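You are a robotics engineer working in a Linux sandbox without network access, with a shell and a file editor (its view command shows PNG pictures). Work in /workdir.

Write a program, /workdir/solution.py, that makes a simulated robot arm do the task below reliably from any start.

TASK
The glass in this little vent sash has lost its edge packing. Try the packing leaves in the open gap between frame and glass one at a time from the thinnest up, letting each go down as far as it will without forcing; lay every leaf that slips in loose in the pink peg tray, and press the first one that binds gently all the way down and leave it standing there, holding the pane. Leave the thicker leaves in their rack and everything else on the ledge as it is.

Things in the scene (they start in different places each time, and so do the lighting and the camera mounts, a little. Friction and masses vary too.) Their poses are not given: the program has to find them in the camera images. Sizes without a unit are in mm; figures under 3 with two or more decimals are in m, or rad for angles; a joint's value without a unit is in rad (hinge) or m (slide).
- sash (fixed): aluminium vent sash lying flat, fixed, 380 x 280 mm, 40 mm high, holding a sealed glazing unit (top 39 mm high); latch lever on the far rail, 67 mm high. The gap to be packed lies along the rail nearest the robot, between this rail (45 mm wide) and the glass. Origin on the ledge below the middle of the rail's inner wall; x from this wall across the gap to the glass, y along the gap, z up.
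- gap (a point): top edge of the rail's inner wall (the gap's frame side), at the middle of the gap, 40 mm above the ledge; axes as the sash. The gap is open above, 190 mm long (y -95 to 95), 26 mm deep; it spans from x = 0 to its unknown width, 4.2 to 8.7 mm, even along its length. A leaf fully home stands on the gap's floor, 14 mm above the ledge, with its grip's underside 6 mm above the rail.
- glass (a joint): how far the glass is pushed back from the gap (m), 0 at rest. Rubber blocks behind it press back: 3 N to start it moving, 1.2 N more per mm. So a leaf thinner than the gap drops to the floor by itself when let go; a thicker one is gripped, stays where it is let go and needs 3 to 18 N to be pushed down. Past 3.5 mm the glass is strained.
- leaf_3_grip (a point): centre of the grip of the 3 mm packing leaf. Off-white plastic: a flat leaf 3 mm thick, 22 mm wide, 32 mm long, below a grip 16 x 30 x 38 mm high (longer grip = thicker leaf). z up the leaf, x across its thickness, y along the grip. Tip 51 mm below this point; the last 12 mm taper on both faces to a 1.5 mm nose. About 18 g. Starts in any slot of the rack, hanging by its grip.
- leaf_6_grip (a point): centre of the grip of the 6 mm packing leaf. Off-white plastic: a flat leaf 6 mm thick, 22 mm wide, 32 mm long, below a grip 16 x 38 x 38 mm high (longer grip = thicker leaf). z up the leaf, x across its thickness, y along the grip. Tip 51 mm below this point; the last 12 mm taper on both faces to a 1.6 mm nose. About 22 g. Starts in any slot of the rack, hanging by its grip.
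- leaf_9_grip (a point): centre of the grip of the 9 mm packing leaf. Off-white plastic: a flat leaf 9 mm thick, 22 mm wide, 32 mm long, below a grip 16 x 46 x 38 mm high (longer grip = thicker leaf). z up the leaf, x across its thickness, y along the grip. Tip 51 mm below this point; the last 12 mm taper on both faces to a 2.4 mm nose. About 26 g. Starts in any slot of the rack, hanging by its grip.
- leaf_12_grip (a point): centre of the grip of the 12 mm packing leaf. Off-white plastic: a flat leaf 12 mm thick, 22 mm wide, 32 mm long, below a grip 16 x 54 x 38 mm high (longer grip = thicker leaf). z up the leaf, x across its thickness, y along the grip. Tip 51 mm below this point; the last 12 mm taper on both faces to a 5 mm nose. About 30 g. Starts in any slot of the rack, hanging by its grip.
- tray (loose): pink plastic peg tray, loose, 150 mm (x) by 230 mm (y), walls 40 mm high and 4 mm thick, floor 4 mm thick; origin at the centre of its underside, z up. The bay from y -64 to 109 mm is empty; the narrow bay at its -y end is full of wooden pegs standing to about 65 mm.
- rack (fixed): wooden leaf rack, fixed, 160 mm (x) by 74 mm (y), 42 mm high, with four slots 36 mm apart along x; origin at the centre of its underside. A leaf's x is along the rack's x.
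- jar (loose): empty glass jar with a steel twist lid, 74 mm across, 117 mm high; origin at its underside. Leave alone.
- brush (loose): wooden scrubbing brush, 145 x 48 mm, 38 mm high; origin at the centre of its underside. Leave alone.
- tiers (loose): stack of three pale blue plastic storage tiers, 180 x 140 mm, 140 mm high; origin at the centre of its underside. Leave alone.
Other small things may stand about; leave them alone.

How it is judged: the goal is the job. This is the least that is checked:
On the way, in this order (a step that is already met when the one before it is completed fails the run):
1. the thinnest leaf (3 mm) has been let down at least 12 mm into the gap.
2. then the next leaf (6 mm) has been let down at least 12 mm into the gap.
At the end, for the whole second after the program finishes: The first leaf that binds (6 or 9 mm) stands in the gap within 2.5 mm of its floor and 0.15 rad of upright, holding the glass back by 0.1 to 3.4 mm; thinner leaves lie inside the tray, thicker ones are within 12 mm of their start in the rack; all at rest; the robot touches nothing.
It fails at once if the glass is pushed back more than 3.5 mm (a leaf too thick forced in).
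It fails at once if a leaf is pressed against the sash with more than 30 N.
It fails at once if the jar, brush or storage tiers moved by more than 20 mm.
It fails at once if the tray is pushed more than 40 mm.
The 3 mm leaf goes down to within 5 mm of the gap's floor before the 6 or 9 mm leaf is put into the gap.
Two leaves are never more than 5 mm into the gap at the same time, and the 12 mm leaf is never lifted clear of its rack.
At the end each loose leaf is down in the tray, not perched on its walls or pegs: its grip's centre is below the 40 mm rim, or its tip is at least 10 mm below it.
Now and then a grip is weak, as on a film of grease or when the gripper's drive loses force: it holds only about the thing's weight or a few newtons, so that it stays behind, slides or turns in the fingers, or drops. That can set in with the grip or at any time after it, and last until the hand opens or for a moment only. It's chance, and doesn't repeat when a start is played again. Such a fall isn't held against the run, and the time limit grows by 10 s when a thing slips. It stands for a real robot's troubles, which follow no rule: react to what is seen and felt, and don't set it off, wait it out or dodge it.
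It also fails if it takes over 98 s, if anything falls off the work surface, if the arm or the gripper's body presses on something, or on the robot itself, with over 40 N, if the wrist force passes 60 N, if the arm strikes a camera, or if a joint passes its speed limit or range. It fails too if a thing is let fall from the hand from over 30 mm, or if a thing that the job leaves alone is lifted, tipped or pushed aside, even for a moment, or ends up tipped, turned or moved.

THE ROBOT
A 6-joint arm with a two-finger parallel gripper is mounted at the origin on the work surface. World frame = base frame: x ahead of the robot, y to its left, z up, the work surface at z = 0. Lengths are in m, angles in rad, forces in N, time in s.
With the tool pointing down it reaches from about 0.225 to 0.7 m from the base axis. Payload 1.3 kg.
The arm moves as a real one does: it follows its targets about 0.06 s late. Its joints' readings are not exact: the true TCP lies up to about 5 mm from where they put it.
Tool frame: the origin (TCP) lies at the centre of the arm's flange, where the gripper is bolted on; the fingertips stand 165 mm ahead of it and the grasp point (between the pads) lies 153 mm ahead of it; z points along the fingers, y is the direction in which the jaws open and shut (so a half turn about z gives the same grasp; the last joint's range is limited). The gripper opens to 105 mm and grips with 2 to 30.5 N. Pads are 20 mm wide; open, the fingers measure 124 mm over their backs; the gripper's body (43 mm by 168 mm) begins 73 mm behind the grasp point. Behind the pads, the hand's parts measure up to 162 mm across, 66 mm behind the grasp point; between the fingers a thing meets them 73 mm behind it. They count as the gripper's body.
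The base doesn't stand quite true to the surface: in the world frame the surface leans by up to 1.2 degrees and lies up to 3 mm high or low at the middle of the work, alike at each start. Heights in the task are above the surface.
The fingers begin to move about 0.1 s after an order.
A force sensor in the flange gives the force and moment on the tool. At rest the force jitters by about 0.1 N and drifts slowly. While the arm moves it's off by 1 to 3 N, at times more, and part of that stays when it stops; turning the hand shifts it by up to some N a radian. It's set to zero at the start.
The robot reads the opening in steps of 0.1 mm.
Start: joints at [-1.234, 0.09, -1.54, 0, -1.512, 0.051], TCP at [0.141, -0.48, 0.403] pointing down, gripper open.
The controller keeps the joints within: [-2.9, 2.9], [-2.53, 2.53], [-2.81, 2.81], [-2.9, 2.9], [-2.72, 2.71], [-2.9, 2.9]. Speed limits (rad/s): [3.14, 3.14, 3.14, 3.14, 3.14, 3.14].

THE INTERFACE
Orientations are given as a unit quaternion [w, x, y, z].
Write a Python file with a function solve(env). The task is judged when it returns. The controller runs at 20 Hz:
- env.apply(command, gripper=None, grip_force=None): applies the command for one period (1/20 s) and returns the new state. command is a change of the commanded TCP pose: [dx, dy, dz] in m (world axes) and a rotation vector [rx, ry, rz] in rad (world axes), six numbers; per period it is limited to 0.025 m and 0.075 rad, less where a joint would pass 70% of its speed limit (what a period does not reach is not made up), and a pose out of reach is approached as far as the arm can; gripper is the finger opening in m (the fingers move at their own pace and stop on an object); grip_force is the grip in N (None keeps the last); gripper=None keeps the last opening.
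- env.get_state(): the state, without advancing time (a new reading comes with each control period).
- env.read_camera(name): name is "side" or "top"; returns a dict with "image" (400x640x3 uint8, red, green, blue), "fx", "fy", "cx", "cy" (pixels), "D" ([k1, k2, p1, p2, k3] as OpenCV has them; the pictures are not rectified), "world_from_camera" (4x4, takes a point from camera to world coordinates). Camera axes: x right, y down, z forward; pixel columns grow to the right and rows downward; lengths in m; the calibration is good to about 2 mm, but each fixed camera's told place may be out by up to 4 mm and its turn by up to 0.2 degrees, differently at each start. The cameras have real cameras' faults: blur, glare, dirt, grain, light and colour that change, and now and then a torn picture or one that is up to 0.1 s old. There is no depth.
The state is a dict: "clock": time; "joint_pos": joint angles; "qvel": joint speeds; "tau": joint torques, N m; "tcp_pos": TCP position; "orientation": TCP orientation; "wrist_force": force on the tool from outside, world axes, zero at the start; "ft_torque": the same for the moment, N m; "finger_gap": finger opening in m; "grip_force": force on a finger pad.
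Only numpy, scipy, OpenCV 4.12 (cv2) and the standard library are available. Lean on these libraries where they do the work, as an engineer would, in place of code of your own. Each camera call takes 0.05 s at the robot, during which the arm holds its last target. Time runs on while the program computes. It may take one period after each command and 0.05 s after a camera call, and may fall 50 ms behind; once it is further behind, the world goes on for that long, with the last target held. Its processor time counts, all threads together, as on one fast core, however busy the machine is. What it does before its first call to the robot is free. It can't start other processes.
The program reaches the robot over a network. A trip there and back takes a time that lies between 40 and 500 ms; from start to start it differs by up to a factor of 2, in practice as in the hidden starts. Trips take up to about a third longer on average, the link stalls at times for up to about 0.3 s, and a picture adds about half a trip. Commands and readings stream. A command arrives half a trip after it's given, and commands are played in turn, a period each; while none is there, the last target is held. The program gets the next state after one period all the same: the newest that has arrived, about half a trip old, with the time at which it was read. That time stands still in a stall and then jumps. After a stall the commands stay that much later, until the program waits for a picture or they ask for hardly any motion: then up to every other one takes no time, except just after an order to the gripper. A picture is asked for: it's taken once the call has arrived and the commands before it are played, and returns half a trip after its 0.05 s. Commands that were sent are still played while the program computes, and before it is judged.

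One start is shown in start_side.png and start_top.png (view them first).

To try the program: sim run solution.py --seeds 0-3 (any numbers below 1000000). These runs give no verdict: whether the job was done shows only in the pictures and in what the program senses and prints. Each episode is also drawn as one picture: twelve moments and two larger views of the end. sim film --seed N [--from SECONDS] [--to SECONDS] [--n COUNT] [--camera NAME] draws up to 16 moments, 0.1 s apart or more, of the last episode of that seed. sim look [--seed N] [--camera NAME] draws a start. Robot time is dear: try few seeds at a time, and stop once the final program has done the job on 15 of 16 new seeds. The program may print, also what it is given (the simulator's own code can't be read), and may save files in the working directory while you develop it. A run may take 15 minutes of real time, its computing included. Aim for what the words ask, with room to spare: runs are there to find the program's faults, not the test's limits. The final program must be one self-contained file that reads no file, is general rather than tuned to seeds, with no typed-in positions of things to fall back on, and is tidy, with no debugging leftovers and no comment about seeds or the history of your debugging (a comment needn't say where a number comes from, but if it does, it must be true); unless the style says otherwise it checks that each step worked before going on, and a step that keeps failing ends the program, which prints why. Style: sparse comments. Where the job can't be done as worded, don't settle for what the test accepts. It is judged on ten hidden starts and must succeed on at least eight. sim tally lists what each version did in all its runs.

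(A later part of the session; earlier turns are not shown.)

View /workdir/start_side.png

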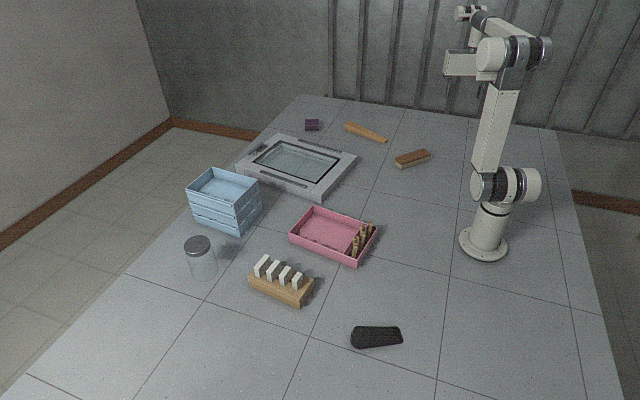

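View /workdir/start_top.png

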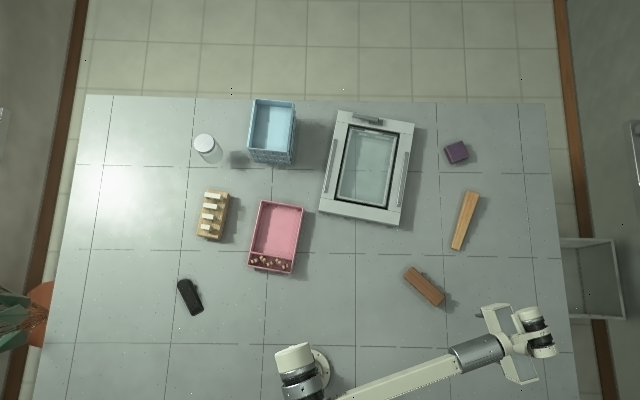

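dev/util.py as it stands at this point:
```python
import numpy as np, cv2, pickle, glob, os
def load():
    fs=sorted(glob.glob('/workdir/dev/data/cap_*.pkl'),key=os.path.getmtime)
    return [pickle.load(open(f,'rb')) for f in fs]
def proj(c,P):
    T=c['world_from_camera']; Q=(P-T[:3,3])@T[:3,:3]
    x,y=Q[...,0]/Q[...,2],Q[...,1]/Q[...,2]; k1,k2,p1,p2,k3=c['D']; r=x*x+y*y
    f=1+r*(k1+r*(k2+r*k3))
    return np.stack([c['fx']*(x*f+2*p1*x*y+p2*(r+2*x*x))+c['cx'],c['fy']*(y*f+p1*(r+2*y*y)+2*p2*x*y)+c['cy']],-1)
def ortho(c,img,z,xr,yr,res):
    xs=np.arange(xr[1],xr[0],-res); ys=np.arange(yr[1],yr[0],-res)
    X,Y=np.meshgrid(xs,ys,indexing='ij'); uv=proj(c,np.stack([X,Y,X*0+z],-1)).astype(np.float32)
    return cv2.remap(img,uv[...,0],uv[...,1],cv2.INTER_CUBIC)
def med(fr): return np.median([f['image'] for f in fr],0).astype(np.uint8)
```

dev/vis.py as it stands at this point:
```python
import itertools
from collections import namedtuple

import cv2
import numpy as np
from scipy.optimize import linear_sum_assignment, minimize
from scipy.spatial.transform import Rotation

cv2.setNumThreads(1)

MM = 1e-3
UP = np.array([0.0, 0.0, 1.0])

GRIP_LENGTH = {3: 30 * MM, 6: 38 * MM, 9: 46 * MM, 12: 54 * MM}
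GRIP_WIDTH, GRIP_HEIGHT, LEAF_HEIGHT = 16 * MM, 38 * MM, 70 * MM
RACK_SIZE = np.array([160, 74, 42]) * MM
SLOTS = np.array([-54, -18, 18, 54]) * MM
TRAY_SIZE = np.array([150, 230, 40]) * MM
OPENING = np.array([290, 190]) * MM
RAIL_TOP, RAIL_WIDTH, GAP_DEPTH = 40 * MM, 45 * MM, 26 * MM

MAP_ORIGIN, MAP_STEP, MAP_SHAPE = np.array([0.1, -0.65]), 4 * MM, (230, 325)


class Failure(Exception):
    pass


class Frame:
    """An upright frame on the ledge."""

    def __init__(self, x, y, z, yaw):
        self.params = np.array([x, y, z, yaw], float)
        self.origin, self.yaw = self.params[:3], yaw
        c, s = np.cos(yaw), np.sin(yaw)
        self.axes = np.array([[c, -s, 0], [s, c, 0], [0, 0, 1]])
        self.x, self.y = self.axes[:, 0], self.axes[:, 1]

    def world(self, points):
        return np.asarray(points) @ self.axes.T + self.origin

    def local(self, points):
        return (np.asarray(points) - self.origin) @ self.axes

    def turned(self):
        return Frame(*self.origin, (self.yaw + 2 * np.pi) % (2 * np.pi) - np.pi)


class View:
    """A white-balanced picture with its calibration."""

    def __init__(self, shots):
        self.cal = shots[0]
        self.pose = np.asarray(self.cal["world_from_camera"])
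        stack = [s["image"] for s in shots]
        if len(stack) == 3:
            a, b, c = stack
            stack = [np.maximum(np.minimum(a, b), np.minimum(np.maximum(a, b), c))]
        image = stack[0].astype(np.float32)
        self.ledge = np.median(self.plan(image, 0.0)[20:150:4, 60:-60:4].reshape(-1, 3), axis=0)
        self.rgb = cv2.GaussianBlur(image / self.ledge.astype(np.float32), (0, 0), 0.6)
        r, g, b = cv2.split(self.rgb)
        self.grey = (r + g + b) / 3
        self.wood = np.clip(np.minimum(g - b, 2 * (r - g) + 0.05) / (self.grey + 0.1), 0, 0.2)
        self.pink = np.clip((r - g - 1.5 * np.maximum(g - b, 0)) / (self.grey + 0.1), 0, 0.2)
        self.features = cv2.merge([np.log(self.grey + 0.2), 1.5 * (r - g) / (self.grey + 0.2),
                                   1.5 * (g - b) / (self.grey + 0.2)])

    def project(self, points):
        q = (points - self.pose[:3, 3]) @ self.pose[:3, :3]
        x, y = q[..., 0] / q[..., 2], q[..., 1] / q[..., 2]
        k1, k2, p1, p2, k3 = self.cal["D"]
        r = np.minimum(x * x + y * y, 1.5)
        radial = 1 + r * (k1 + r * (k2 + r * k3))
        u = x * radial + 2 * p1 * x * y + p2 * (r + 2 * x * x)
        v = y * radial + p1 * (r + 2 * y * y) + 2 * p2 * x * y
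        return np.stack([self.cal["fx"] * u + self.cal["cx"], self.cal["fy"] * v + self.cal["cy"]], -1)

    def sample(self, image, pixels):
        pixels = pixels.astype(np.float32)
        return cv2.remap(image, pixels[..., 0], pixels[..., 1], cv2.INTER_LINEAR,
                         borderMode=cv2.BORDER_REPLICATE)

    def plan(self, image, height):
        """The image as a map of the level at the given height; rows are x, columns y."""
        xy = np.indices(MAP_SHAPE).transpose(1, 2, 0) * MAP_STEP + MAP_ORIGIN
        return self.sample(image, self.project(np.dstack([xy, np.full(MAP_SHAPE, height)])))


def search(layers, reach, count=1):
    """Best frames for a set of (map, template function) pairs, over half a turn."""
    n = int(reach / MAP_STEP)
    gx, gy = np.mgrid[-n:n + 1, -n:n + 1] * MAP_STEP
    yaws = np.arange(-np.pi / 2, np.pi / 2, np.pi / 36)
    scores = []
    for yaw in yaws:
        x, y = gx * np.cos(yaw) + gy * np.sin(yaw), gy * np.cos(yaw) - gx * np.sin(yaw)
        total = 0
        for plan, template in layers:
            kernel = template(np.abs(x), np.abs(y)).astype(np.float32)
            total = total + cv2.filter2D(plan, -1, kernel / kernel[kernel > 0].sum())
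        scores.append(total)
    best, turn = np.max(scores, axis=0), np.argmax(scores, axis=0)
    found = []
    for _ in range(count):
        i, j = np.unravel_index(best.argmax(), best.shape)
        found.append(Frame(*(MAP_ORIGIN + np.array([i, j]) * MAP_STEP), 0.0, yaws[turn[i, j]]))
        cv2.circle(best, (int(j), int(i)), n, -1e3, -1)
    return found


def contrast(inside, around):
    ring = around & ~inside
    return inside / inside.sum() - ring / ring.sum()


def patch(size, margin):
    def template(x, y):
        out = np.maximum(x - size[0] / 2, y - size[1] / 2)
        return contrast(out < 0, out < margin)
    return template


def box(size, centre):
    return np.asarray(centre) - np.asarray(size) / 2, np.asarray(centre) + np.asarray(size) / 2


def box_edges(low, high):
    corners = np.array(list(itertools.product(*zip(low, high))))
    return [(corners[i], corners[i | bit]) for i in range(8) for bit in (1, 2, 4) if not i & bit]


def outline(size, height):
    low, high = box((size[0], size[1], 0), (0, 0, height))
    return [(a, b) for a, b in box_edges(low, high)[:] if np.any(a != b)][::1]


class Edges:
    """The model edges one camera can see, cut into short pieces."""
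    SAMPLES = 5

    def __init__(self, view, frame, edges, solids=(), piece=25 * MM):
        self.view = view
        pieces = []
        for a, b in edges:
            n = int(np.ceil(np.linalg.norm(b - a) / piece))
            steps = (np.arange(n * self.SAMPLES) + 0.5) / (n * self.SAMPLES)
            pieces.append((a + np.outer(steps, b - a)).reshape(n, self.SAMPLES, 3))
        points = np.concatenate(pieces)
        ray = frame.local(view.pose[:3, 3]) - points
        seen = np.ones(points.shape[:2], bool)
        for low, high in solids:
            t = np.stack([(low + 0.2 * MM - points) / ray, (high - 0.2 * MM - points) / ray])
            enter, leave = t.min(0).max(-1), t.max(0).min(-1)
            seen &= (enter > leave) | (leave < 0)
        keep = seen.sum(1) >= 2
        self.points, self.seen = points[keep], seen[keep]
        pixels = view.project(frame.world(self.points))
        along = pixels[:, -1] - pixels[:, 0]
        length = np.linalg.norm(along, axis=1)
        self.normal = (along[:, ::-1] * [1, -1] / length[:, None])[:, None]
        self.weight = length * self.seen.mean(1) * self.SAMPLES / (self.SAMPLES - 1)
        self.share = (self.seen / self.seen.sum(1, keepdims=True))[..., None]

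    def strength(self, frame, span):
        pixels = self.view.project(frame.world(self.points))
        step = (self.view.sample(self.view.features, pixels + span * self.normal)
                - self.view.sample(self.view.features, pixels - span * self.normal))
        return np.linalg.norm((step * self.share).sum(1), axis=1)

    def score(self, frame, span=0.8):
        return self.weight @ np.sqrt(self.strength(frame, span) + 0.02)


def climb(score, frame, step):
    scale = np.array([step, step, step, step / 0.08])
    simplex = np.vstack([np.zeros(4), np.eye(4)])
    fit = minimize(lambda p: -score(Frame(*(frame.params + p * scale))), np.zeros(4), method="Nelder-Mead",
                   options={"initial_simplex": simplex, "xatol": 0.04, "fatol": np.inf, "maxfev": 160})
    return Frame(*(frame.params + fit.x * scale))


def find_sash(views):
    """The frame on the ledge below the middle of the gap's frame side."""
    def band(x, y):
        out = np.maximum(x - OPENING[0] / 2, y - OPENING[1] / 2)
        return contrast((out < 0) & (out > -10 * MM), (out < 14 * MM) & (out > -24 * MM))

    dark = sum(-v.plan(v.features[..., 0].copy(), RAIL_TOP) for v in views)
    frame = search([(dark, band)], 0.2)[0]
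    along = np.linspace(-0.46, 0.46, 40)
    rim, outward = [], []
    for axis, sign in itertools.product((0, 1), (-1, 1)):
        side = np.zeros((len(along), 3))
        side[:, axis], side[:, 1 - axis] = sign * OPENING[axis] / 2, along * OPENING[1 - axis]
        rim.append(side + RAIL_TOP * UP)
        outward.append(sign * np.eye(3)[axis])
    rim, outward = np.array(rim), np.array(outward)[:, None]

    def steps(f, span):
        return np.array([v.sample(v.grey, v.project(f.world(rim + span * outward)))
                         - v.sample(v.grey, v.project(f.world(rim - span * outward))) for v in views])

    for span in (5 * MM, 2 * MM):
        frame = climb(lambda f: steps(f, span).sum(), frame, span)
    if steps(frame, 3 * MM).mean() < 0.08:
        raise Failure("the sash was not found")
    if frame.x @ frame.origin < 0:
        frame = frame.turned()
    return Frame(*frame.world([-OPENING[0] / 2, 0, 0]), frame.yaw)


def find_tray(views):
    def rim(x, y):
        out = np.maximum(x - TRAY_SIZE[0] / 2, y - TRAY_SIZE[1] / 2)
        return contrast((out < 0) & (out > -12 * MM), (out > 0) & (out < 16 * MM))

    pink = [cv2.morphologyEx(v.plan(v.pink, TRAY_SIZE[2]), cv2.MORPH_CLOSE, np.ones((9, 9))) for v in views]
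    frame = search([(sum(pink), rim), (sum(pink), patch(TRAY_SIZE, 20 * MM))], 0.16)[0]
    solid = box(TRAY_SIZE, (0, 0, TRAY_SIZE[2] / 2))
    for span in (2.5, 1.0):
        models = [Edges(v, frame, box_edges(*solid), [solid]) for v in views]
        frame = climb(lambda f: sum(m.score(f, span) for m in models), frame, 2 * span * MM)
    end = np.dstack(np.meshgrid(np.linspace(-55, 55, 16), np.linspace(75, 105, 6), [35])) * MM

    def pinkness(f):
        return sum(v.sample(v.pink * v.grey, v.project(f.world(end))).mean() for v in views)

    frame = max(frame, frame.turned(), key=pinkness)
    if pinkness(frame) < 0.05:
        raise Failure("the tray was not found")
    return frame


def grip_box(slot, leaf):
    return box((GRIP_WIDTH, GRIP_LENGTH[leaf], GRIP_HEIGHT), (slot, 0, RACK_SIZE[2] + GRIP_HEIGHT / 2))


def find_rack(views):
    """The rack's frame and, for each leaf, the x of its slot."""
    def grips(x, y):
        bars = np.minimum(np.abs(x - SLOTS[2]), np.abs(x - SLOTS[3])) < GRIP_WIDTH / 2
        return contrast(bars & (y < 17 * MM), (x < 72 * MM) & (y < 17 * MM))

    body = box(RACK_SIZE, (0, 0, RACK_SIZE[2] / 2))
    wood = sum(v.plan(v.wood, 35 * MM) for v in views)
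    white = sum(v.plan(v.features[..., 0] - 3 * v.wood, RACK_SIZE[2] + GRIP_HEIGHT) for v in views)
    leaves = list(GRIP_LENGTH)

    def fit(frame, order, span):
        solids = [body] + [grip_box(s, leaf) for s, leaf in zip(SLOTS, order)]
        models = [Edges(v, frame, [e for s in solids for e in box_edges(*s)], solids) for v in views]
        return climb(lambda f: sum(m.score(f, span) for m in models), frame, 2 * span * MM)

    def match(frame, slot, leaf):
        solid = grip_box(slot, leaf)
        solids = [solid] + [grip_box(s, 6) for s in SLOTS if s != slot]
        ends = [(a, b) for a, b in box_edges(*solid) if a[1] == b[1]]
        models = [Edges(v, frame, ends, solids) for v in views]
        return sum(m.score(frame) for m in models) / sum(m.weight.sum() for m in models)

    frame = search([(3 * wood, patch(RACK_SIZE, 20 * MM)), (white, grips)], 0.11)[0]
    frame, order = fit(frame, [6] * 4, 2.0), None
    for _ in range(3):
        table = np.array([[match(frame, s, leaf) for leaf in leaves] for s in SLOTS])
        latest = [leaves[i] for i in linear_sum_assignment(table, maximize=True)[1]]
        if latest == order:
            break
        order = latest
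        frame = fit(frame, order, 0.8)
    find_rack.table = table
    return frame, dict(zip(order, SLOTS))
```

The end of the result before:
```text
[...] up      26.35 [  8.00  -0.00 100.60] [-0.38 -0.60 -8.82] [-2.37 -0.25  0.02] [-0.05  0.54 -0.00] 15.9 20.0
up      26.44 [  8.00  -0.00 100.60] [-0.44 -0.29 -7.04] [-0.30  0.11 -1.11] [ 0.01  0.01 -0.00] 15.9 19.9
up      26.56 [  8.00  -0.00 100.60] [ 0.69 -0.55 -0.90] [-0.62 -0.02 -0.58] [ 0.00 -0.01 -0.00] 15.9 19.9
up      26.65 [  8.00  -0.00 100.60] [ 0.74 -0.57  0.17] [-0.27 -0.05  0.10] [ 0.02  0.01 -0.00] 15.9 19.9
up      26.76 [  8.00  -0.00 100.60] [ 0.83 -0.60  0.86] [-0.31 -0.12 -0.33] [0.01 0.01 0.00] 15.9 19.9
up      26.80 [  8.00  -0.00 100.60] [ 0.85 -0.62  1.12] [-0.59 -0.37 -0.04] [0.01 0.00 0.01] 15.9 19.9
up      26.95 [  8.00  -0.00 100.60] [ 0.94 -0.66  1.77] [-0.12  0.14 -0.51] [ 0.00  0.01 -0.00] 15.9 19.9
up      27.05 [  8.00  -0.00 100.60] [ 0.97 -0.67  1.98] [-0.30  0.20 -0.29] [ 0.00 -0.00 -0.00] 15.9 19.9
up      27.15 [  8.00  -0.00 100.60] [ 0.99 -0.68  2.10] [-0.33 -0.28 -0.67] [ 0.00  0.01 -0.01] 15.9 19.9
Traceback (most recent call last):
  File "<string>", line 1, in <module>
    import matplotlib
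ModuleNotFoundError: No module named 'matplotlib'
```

```bash
cd /workdir/dev; python3 -c "
from util import *
log,shots,sash,rack=pickle.load(open('data/e1.pkl','rb'))
rows=[]
for k in (0,1):
  r=[]
  for n in ('above','at','lift','touch'):
    c=shots[n][k]; P=np.r_[(sash if n=='touch' else rack)[:2],0.1]; u=proj(c,P).astype(int)
    r.append(cv2.resize(c['image'][u[1]-60:u[1]+60,u[0]-60:u[0]+60,::-1],None,fx=4,fy=4,interpolation=cv2.INTER_CUBIC))
  rows.append(np.hstack(r))
cv2.imwrite('/tmp/a.png',np.vstack(rows))
print([ (l[0],l[8].round(2)) for l in log[::60]])
"
```

View /tmp/a.png

```text
[('go', array([-1.23,  0.09, -1.54,  0.  , -1.51,  0.05])), ('go', array([ 0.59,  0.13, -1.74, -0.  , -1.27,  2.12])), ('desc', array([ 0.64,  0.33, -1.66, -0.  , -1.15,  2.19])), ('lift', array([ 0.64,  0.31, -1.64, -0.  , -1.19,  2.19])), ('carry', array([-0.04,  0.09, -1.75, -0.  , -1.3 ,  1.38])), ('touch', array([-0.22,  0.23, -1.71, -0.  , -1.2 ,  1.16])), ('slide', array([-0.22,  0.25, -1.71, -0.  , -1.18,  1.16])), ('slide', array([-0.21,  0.28, -1.67, -0.  , -1.19,  1.17]))]
```

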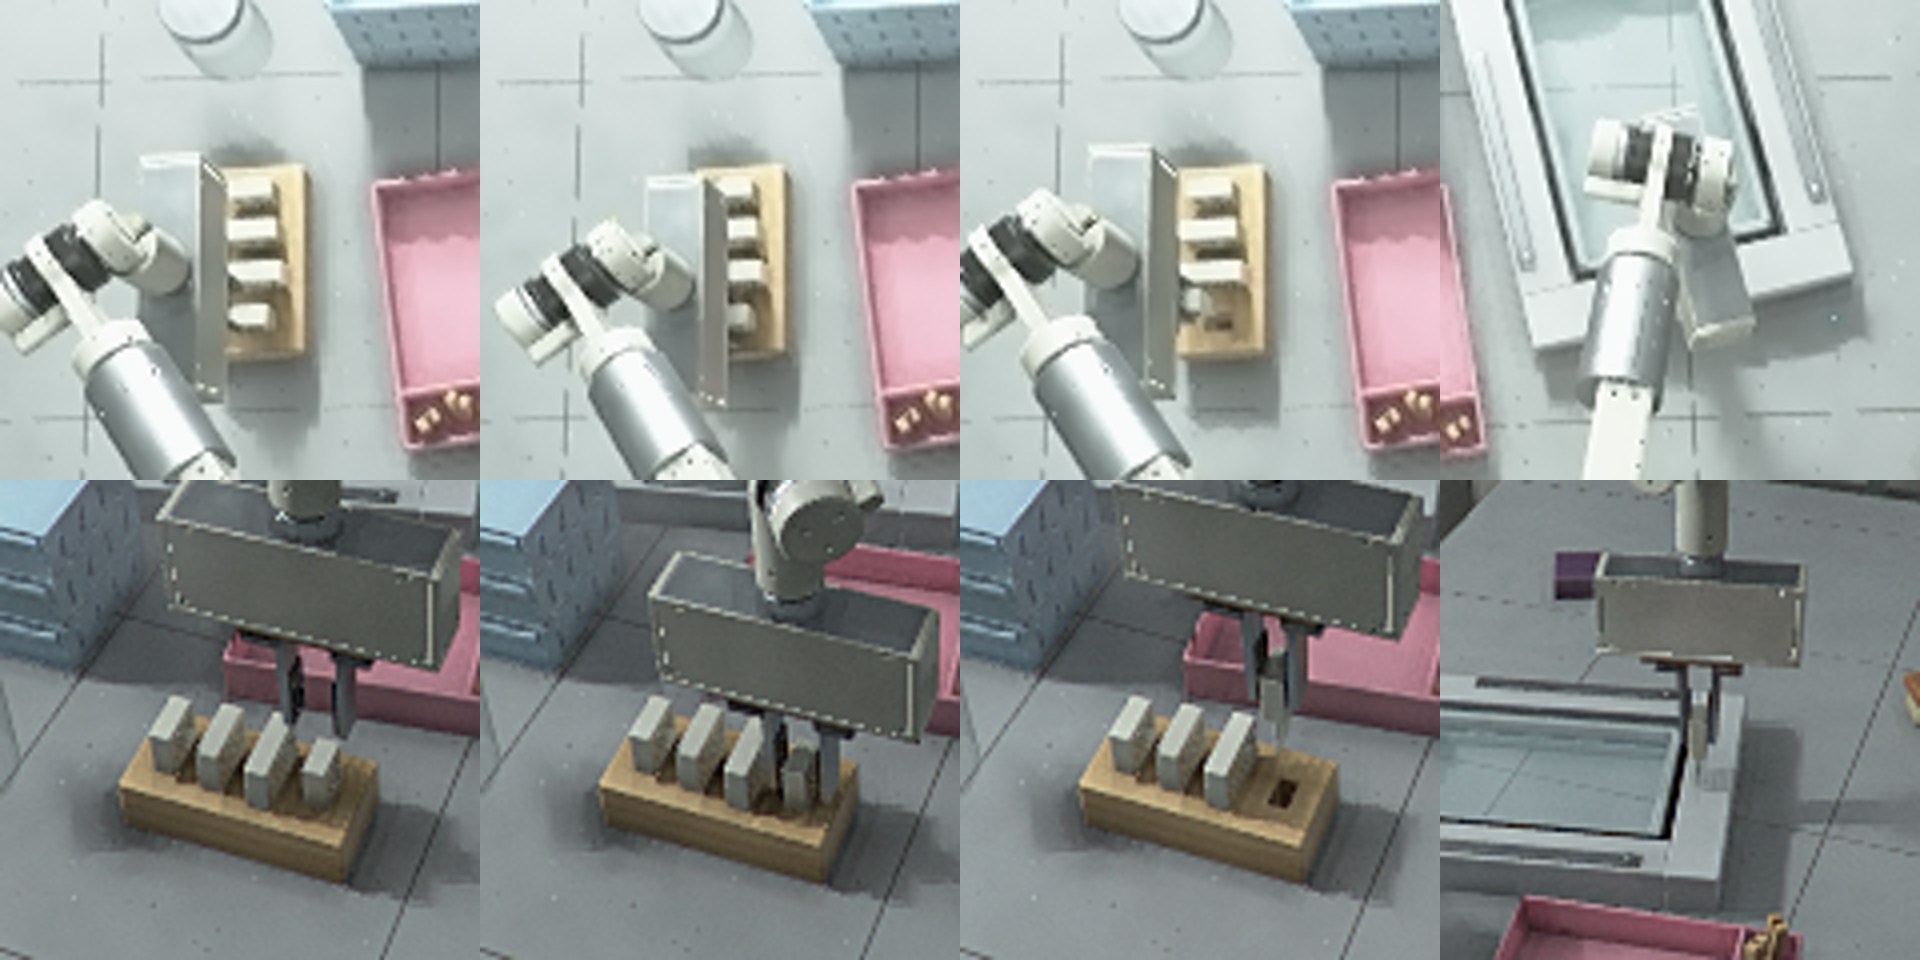

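```bash
cd /workdir/dev; python3 - <<'E'
s=open('vis.py').read()
s=s.replace("from collections import namedtuple","from collections import deque")
s=s.replace('''def outline(size, height):
    low, high = box((size[0], size[1], 0), (0, 0, height))
    return [(a, b) for a, b in box_edges(low, high)[:] if np.any(a != b)][::1]


''','')
s=s.replace("    find_rack.table = table\n","")
open('vis.py','w').write(s)
E
cat > ctl.py <<'E'


DT = 0.05
GRASP_AHEAD, FINGERTIP_AHEAD = 153 * MM, 12 * MM
REACH = 55 * MM
GRIP_FORCE = 20.0
CARRY_HEIGHT = 140 * MM
TEST_DEPTH = 16 * MM
TOUCH = 2.2


class Dropped(Exception):
    pass


class Slipped(Exception):
    pass


def pointing_down(yaw):
    """The hand upright with its jaws along the given heading."""
    return Rotation.from_euler("z", yaw) * Rotation.from_matrix([[0, -1, 0], [-1, 0, 0], [0, 0, -1]])


class Arm:
    """Moves the grasp point; target and rotation are the commanded pose."""

    def __init__(self, env):
        self.env = env
        self.state = env.get_state()
        self.wrenches, self.track = deque(maxlen=4), deque(maxlen=4)
        self.zero = np.zeros(6)
        self.holding, self.fresh = False, True
        self.read()
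        self.resync()

    def read(self):
        self.orientation = Rotation.from_quat(self.state["orientation"], scalar_first=True)
        self.position = self.state["tcp_pos"] + self.orientation.apply([0, 0, GRASP_AHEAD])
        self.opening = self.state["finger_gap"]
        self.wrenches.append(np.r_[self.state["wrist_force"], self.state["ft_torque"]])
        self.track.append(self.position)

    def resync(self):
        self.target, self.rotation = self.position, self.orientation

    def step(self, target=None, rotation=None, **fingers):
        target = self.target if target is None else target
        rotation = self.rotation if rotation is None else rotation
        shift = target - self.target - GRASP_AHEAD * (rotation.apply(UP) - self.rotation.apply(UP))
        clock = self.state["clock"]
        self.state = self.env.apply(np.r_[shift, (rotation * self.rotation.inv()).as_rotvec()], **fingers)
        self.target, self.rotation = target, rotation
        self.fresh = self.state["clock"] > clock
        if self.fresh:
            self.read()
        if self.holding and self.opening < 12 * MM:
            self.holding = False
            raise Dropped

    def wait(self, seconds):
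        for _ in range(round(seconds / DT)):
            self.step()

    def glide(self, *points, rotation=None, settle=True):
        """A smooth path with rounded corners; the hand turns during the second leg, or the only one."""
        start, first = self.target, self.rotation
        turn = np.zeros(3) if rotation is None else (rotation * first.inv()).as_rotvec()
        legs = np.diff([start, *points], axis=0)
        lengths = np.linalg.norm(legs, axis=1)
        times = np.maximum.reduce([lengths / 0.29, np.sqrt(lengths / 0.4), np.full(len(legs), 2 * DT)])
        turning = min(1, len(legs) - 1)
        swing = (lengths[turning] + GRASP_AHEAD * np.linalg.norm(turn[:2])) / 0.29
        times[turning] = max(times[turning], swing, np.linalg.norm(turn) / 0.8)
        begins = np.r_[0, np.cumsum(times[:-1] - 0.45 * np.minimum(times[:-1], times[1:]))]
        for t in np.arange(DT, begins[-1] + times[-1] + DT, DT):
            done = (1 - np.cos(np.pi * np.clip((t - begins) / times, 0, 1))) / 2
            self.step(start + done @ legs, Rotation.from_rotvec(done[turning] * turn) * first)
        if settle:
            self.settle()

    def settle(self):
        for _ in range(3):
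            for _ in range(24):
                self.step()
                turn = (self.rotation * self.orientation.inv()).magnitude()
                near = np.linalg.norm(self.target - self.position) < 2.5 * MM and turn < 0.015
                if near and np.linalg.norm(self.track[-1] - self.track[-3]) < 0.8 * MM:
                    return
            target, rotation = self.target, self.rotation
            self.resync()
            self.glide(target, rotation=rotation, settle=False)
        raise Failure("the arm does not reach its target")

    def tare(self):
        self.zero = np.mean(self.wrenches, axis=0)

    def load(self, direction):
        """The force against moving in a direction. Sideways, the wrist's moment is the steadier measure."""
        force, moment = np.split(self.wrenches[-1] - self.zero, 2)
        if abs(direction[2]) > 0.5:
            return -force @ direction
        lever = self.orientation.apply([0, 0, GRASP_AHEAD]) - REACH * UP
        return -(moment @ np.cross(UP, direction) + force[2] * lever @ direction) / lever[2]

    def give(self, across):
        """A small step away from a sideways load."""
        load = self.load(across)
        return -across * np.sign(load) * np.clip(abs(load) - 0.3, 0, 4) * 0.07 * MM

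    def feel(self, direction, distance, speed, limit=TOUCH, across=None, exact=False):
        """Advance until the load passes the limit; returns where it did, or None after the distance."""
        start, contact, count = self.position, None, 0
        self.loads = []
        for _ in range(int((distance / speed + 5) / DT)):
            load, left = self.load(direction), distance - (self.position - start) @ direction
            shift = np.zeros(3)
            if self.fresh:
                self.loads.append(load)
                if across is not None:
                    shift = self.give(across)
                lead = (self.target - self.position) @ direction
                if load > limit:
                    contact, count = (contact if count else self.position), count + 1
                    if count == 3 or (count == 2 and load > 2 * limit):
                        break
                elif left < 0:
                    contact = None
                    break
                else:
                    count = 0
                    if lead < 0.25 * speed + 2.5 * MM + max(load, 0) * 0.4 * MM:
                        shift = shift + direction * DT * (np.clip(3 * left, 4 * MM, speed) if exact else speed)
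            self.step(self.target + shift)
        else:
            contact = self.position
        stop = self.position if contact is None else contact
        self.step(self.target + direction * ((stop - self.target) @ direction))
        return contact

    def fingers(self, opening, wait=True):
        self.holding = False
        self.step(gripper=opening, grip_force=GRIP_FORCE)
        for _ in range(30 * wait):
            if abs(self.opening - opening) < 1 * MM:
                break
            self.step()

    def grip(self, width, across):
        """Close, giving way sideways; tells whether a thing of this width is held."""
        self.tare()
        self.step(gripper=0.0, grip_force=GRIP_FORCE)
        steady = 0
        for _ in range(40):
            before = self.opening
            self.step(self.target + self.fresh * self.give(across))
            stopped = abs(self.opening - before) < 0.15 * MM and self.state["grip_force"] > 0.05
            steady = steady + self.fresh if stopped else 0
            if self.opening < 8 * MM or (steady >= 2 and abs(self.load(across)) < 1.5):
                break
        self.holding = abs(self.opening - width) < 1.5 * MM
        return self.holding


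def at_height(point, z):
    return np.array([point[0], point[1], z])


class Job:
    def __init__(self, env):
        self.env = env
        self.before = self.look(3)
        self.sash, self.tray = find_sash(self.before), find_tray(self.before)
        self.rack, self.slots = find_rack(self.before)
        self.arm = Arm(env)
        self.upright = pointing_down(self.sash.yaw)
        self.rail = None
        self.middle, self.width = 3 * MM, None
        self.rack_shift, self.rack_rise = 0.0, 0.0
        self.tip = -REACH * UP
        self.laid = 0

    def look(self, count):
        return [View([self.env.read_camera(name) for _ in range(count)]) for name in ("top", "side")]

    def travel(self, goal, rotation, height=CARRY_HEIGHT):
        here = self.arm.target
        top = max(height, goal[2])
        self.arm.glide(at_height(here, max(top, here[2])), at_height(goal, top), goal, rotation=rotation)

    def over_gap(self, x, height):
        """The point x across the sash and at a height above the rail."""
        return at_height(self.sash.world([x, 0, 0]), self.rail + height)

    def depth(self, position):
        return self.rail - (position + self.tip)[2]

    def feel_rail(self):
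        arm = self.arm
        arm.fingers(0.0, wait=False)
        spot = at_height(self.sash.world([-RAIL_WIDTH / 2, 0, 0]), RAIL_TOP + FINGERTIP_AHEAD + 14 * MM)
        arm.glide(spot + 40 * MM * UP, spot, rotation=None, settle=False) if False else None
        self.travel(spot, self.upright, 110 * MM)
        arm.wait(0.3)
        arm.resync()
        arm.tare()
        contact = arm.feel(-UP, 30 * MM, 14 * MM)
        if contact is None:
            raise Failure("the rail was not felt where it was seen")
        self.rail = contact[2] - FINGERTIP_AHEAD

    def take_from_rack(self, leaf):
        arm, rack = self.arm, self.rack
        height = RACK_SIZE[2] + GRIP_HEIGHT - LEAF_HEIGHT + REACH + self.rack_rise
        drop = 37 * MM
        arm.fingers(26 * MM, wait=False)
        for shift in np.array([0, 5, -5, 10, -10]) * MM:
            above = at_height(rack.world([self.slots[leaf] + self.rack_shift + shift, 0, 0]), height + drop)
            self.travel(above, pointing_down(rack.yaw), above[2] + (shift == 0) * 15 * MM)
            arm.tare()
            if arm.feel(-UP, drop - 3 * MM, 30 * MM, 3.0) is None:
                arm.glide(above - drop * UP)
                held = arm.grip(GRIP_WIDTH, rack.x)
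                if held:
                    self.rack_shift = rack.local(arm.target)[0] - self.slots[leaf]
                    self.tip = -REACH * UP
                return held
        raise Failure(f"the fingers do not get down beside the {leaf} mm leaf")

    def regrip(self, height):
        """Let the standing leaf go, still between the fingers, and grip it again at a height."""
        arm = self.arm
        arm.fingers(GRIP_WIDTH + 5 * MM)
        arm.glide(at_height(arm.target, height))
        if not arm.grip(GRIP_WIDTH, self.sash.x):
            raise Dropped

    def measure_leaf(self):
        """Stand the leaf on the rail, to learn how far it sticks out and that it is firmly held."""
        arm = self.arm
        x = self.middle - (9 * MM if self.width else 15 * MM)
        for _ in range(4):
            self.travel(self.over_gap(x, 8 * MM) - self.tip, self.upright,
                        CARRY_HEIGHT if np.linalg.norm(self.sash.local(arm.target)[:2]) > 40 * MM else 0)
            arm.tare()
            contact = arm.feel(-UP, 16 * MM, 12 * MM)
            if contact is not None and abs(contact[2] - self.rail - REACH) < 7 * MM:
                self.tip = (self.rail - contact[2]) * UP
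                return
            print("the leaf has slipped in the fingers; gripping it again")
            self.regrip(self.rail + REACH)
            self.tip = -REACH * UP
        raise Failure("the leaf keeps slipping in the fingers")

    def enter(self):
        """Tap along a line across the gap until the leaf's nose goes in."""
        arm = self.arm
        pitch, count = (1.2 * MM, 7) if self.width else (2.2 * MM, 11)
        for i in range(count):
            x = self.middle + pitch * ((i + 1) // 2) * (-1) ** (i + 1)
            above = self.over_gap(x, 2.5 * MM) - self.tip
            arm.glide(at_height(arm.target, above[2]), above)
            arm.tare()
            contact = arm.feel(-UP, 5 * MM - self.depth(arm.position), 12 * MM, across=None)
            if contact is None or self.depth(contact) > 3.5 * MM:
                return
        raise Failure("the gap was not found")

    def lower(self, depth, speed, limit, exact=False):
        arm = self.arm
        return arm.feel(-UP, depth - self.depth(arm.position), speed, limit, self.sash.x, exact)

    def feel_walls(self):
        arm, across = self.arm, self.sash.x
        arm.glide(at_height(arm.target, self.rail - (GAP_DEPTH - 6 * MM) - self.tip[2]))
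        walls = [arm.feel(sign * across, 10 * MM, 7 * MM, 0.7) for sign in (-1, 1)]
        if any(wall is None for wall in walls):
            raise Slipped
        near, far = (self.sash.local(wall + self.tip)[0] for wall in walls)
        self.middle, self.width = (near + far) / 2, far - near + 3 * MM
        arm.glide(at_height(self.over_gap(self.middle, 0) - self.tip, arm.target[2]), settle=False)

    def sink(self):
        """Let the leaf down without forcing; tells whether it reaches the floor."""
        contact = self.lower(GAP_DEPTH + 3 * MM, 14 * MM, TOUCH + 0.5)
        if contact is None:
            raise Slipped
        return self.depth(contact) > GAP_DEPTH - 2.5 * MM

    def feel_top(self, start, lowest):
        """How deep the standing leaf is, felt with the shut fingers; None if it is deeper than lowest."""
        arm = self.arm
        flush = self.rail + LEAF_HEIGHT + FINGERTIP_AHEAD
        arm.glide(at_height(arm.target, flush - start))
        arm.fingers(0.0)
        arm.tare()
        contact = arm.feel(-UP, lowest - start, 14 * MM)
        return None if contact is None else flush - contact[2]

    def take_from_gap(self):
        arm = self.arm
        above = self.over_gap(self.middle, LEAF_HEIGHT - GAP_DEPTH + FINGERTIP_AHEAD + 8 * MM)
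        arm.fingers(60 * MM)
        arm.glide(at_height(above, max(above[2], arm.target[2])), self.over_gap(self.middle, REACH - GAP_DEPTH))
        self.tip = -REACH * UP
        if not arm.grip(GRIP_WIDTH, self.sash.x):
            raise Dropped

    def binds(self, leaf):
        """Try the held leaf. A loose one ends up held; one that binds is left standing part way in."""
        arm = self.arm
        self.measure_leaf()
        self.enter()
        if leaf == 3:
            if not self.sink():
                raise Slipped
            self.feel_walls()
            return False
        if self.width > leaf * MM + 0.6 * MM and self.sink():
            return False
        if self.depth(arm.position) > TEST_DEPTH + 1 * MM:
            arm.glide(at_height(arm.target, self.rail - TEST_DEPTH - self.tip[2]))
        elif self.lower(TEST_DEPTH, 8 * MM, 21.0, exact=True) is not None:
            raise Slipped
        arm.wait(0.2)
        arm.fingers(34 * MM)
        depth = self.feel_top(-3 * MM, (TEST_DEPTH + GAP_DEPTH) / 2 + 1 * MM)
        print("top", depth)
        if depth is None:
            self.take_from_gap()
            return False
        return True

    def press_home(self):
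        arm = self.arm
        self.tip = -(LEAF_HEIGHT + FINGERTIP_AHEAD) * UP
        for extra in (4.0, 8.0):
            self.lower(GAP_DEPTH - 3 * MM, 7 * MM, 22.0)
            drag = max(arm.loads[-8:])
            self.lower(GAP_DEPTH + 3 * MM, 5 * MM, min(drag + extra, 23.0))
            depth = self.feel_top(GAP_DEPTH - 6 * MM, GAP_DEPTH + 4 * MM)
            print("drag", drag, "home", depth)
            if depth is not None and abs(depth - GAP_DEPTH) < 1.3 * MM:
                return
        raise Failure("the binding leaf does not go all the way down")

    def lay_in_tray(self):
        """Lean the leaf well over, rest its tip on the tray's floor and let go."""
        arm, tray = self.arm, self.tray
        side = np.sign(tray.x @ (self.sash.origin - tray.origin))
        lean = Rotation.from_rotvec(side * np.radians(50) * tray.y)
        level = pointing_down(np.arctan2(tray.y[1], tray.y[0]))
        spot = at_height(tray.world([0, (60 * MM, 12 * MM)[self.laid], 0]), 62 * MM)
        self.travel(spot, lean * level)
        arm.tare()
        if arm.feel(-UP, 32 * MM, 16 * MM) is None:
            print("no floor")
        print("laid at", arm.position[2])
        arm.fingers(30 * MM)
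        arm.wait(0.2)
        self.laid += 1

    def run(self):
        self.feel_rail()
        print("rail", self.rail)
        for leaf in (3, 6, 9):
            if not self.take_from_rack(leaf):
                raise Failure("missed")
            bound = self.binds(leaf)
            print(leaf, bound, self.tip[2], self.middle, self.width, self.arm.state["clock"])
            if bound:
                self.press_home()
                self.arm.glide(self.arm.target + 40 * MM * UP)
                return
            self.lay_in_tray()
        raise Failure("none of the leaves binds")


def solve(env):
    try:
        Job(env).run()
    except Failure as failure:
        print(f"stopped: {failure}")
E
sed -i '/if False else None/d' ctl.py
cat > shim.py <<'E'

import pickle, sys, traceback, hashlib
_solve = solve
class Spy:
    def __init__(s, env): s.env=env; s.log=[]; s.job=None; s.shots=[]
    def get_state(s): return s.env.get_state()
    def read_camera(s, n):
        r=s.env.read_camera(n); s.shots.append((n,r)); return r
    def apply(s, c, **k):
        f=sys._getframe(1); names=[]
        while f:
            o=f.f_locals.get('self')
            if isinstance(o,Job): s.job=o; names.append(f.f_code.co_name)
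            f=f.f_back
        names=[n for n in names if n not in('run','travel','lower')]
        k=inject(s,names,k)
        st=s.env.apply(c,**k); a=s.job.arm
        p=st['tcp_pos']+Rotation.from_quat(st['orientation'],scalar_first=True).apply([0,0,GRASP_AHEAD])
        s.log.append((names[0] if names else '',st['clock'],a.target,p,st['wrist_force']-a.zero[:3],st['ft_torque']-a.zero[3:],st['finger_gap'],st['grip_force'],np.array(st['joint_pos']),np.r_[st['tcp_pos'],st['orientation']]))
        return st
def inject(s,names,k): return k
#INJECT
def solve(env):
    spy=Spy(env)
    try: _solve(spy)
    except BaseException as e: print(traceback.format_exc()[-700:]); raise
    finally:
        h=hashlib.md5(spy.shots[0][1]['world_from_camera'].tobytes()).hexdigest()[:6]
        j=spy.job; out=[]; last=None
        for l in spy.log:
            if l[0]!=last: out.append(f'{l[0]}@{l[1]:.1f}'); last=l[0]
        print(h,' '.join(out))
        if j: 
            print('middle',j.middle,'width',j.width,'rail',j.rail,'shift',j.rack_shift)
            pickle.dump((spy.log,spy.shots,j.sash.params,j.rack.params),open(f'dev/data/run_{h}.pkl','wb'))
E
cat > mk.sh <<'E'
cd /workdir/dev; cat vis.py ctl.py > ../solution.py; cat ../solution.py shim.py > t.py
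E
sh mk.sh; cd ..; sim run dev/t.py --seeds 1-2
```

```text
seed 1: ran (48.84 s, 0.78 s of it while the program computed)
  peaks (forces smoothed over 0.04 s; joint_speed as a share of its limit): {'wrist_N': 16.24, 'joint_speed': 0.52}
  printed:
    rail 0.035269165039670494
    3 False -0.05727333669401784 0.004926673900810946 0.005553068817061478 23.25
    laid at 0.048051577966913686
    top 0.01678334360720707
    6 True -0.05799899918944436 0.004926673900810946 0.005553068817061478 42.2
    drag 5.2785179173885055 home 0.026182150741912408
    cfbb6e feel_rail@2.1 take_from_rack@6.5 measure_leaf@11.6 enter@14.5 sink@16.5 feel_walls@18.3 lay_in_tray@23.3 take_from_rack@27.2 measure_leaf@31.8 enter@35.0 binds@36.5 feel_top@38.9 press_home@42.2 feel_top@44.7 @46.7
    middle 0.004926673900810946 width 0.005553068817061478 rail 0.035269165039670494 shift 0.0
seed 2: ran (72.33 s, 0.77 s of it while the program computed)
  peaks (forces smoothed over 0.04 s; joint_speed as a share of its limit): {'wrist_N': 13.5, 'joint_speed': 0.68}
  printed:
    rail 0.03494384954141873
    3 False -0.048186775821545305 -0.004708618900454873 0.006964378064516866 30.5333
    laid at 0.03883537192985907
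    6 False -0.04836719446890066 -0.004708618900454873 0.006964378064516866 46.775
    laid at 0.03955731962014443
    top 0.016540850005090257
    9 True -0.05760803832642829 -0.004708618900454873 0.006964378064516866 65.5917
    drag 6.993122180102324 home 0.026085047916138027
    a1bd31 feel_rail@1.8 take_from_rack@6.1 measure_leaf@13.0 enter@17.1 sink@26.1 feel_walls@28.0 lay_in_tray@30.6 take_from_rack@35.4 measure_leaf@39.5 enter@43.5 sink@45.0 lay_in_tray@46.8 take_from_rack@51.5 measure_leaf@55.2 enter@58.6 binds@60.1 feel_top@62.7 press_home@65.6 feel_top@68.6 @70.3
    middle -0.004708618900454873 width 0.006964378064516866 rail 0.03494384954141873 shift -0.004999999999999966
seed 1 drawn, picture: /workdir/pics/film_19_1.png
seed 2 drawn, picture: /workdir/pics/film_19_2.png
2 run
```

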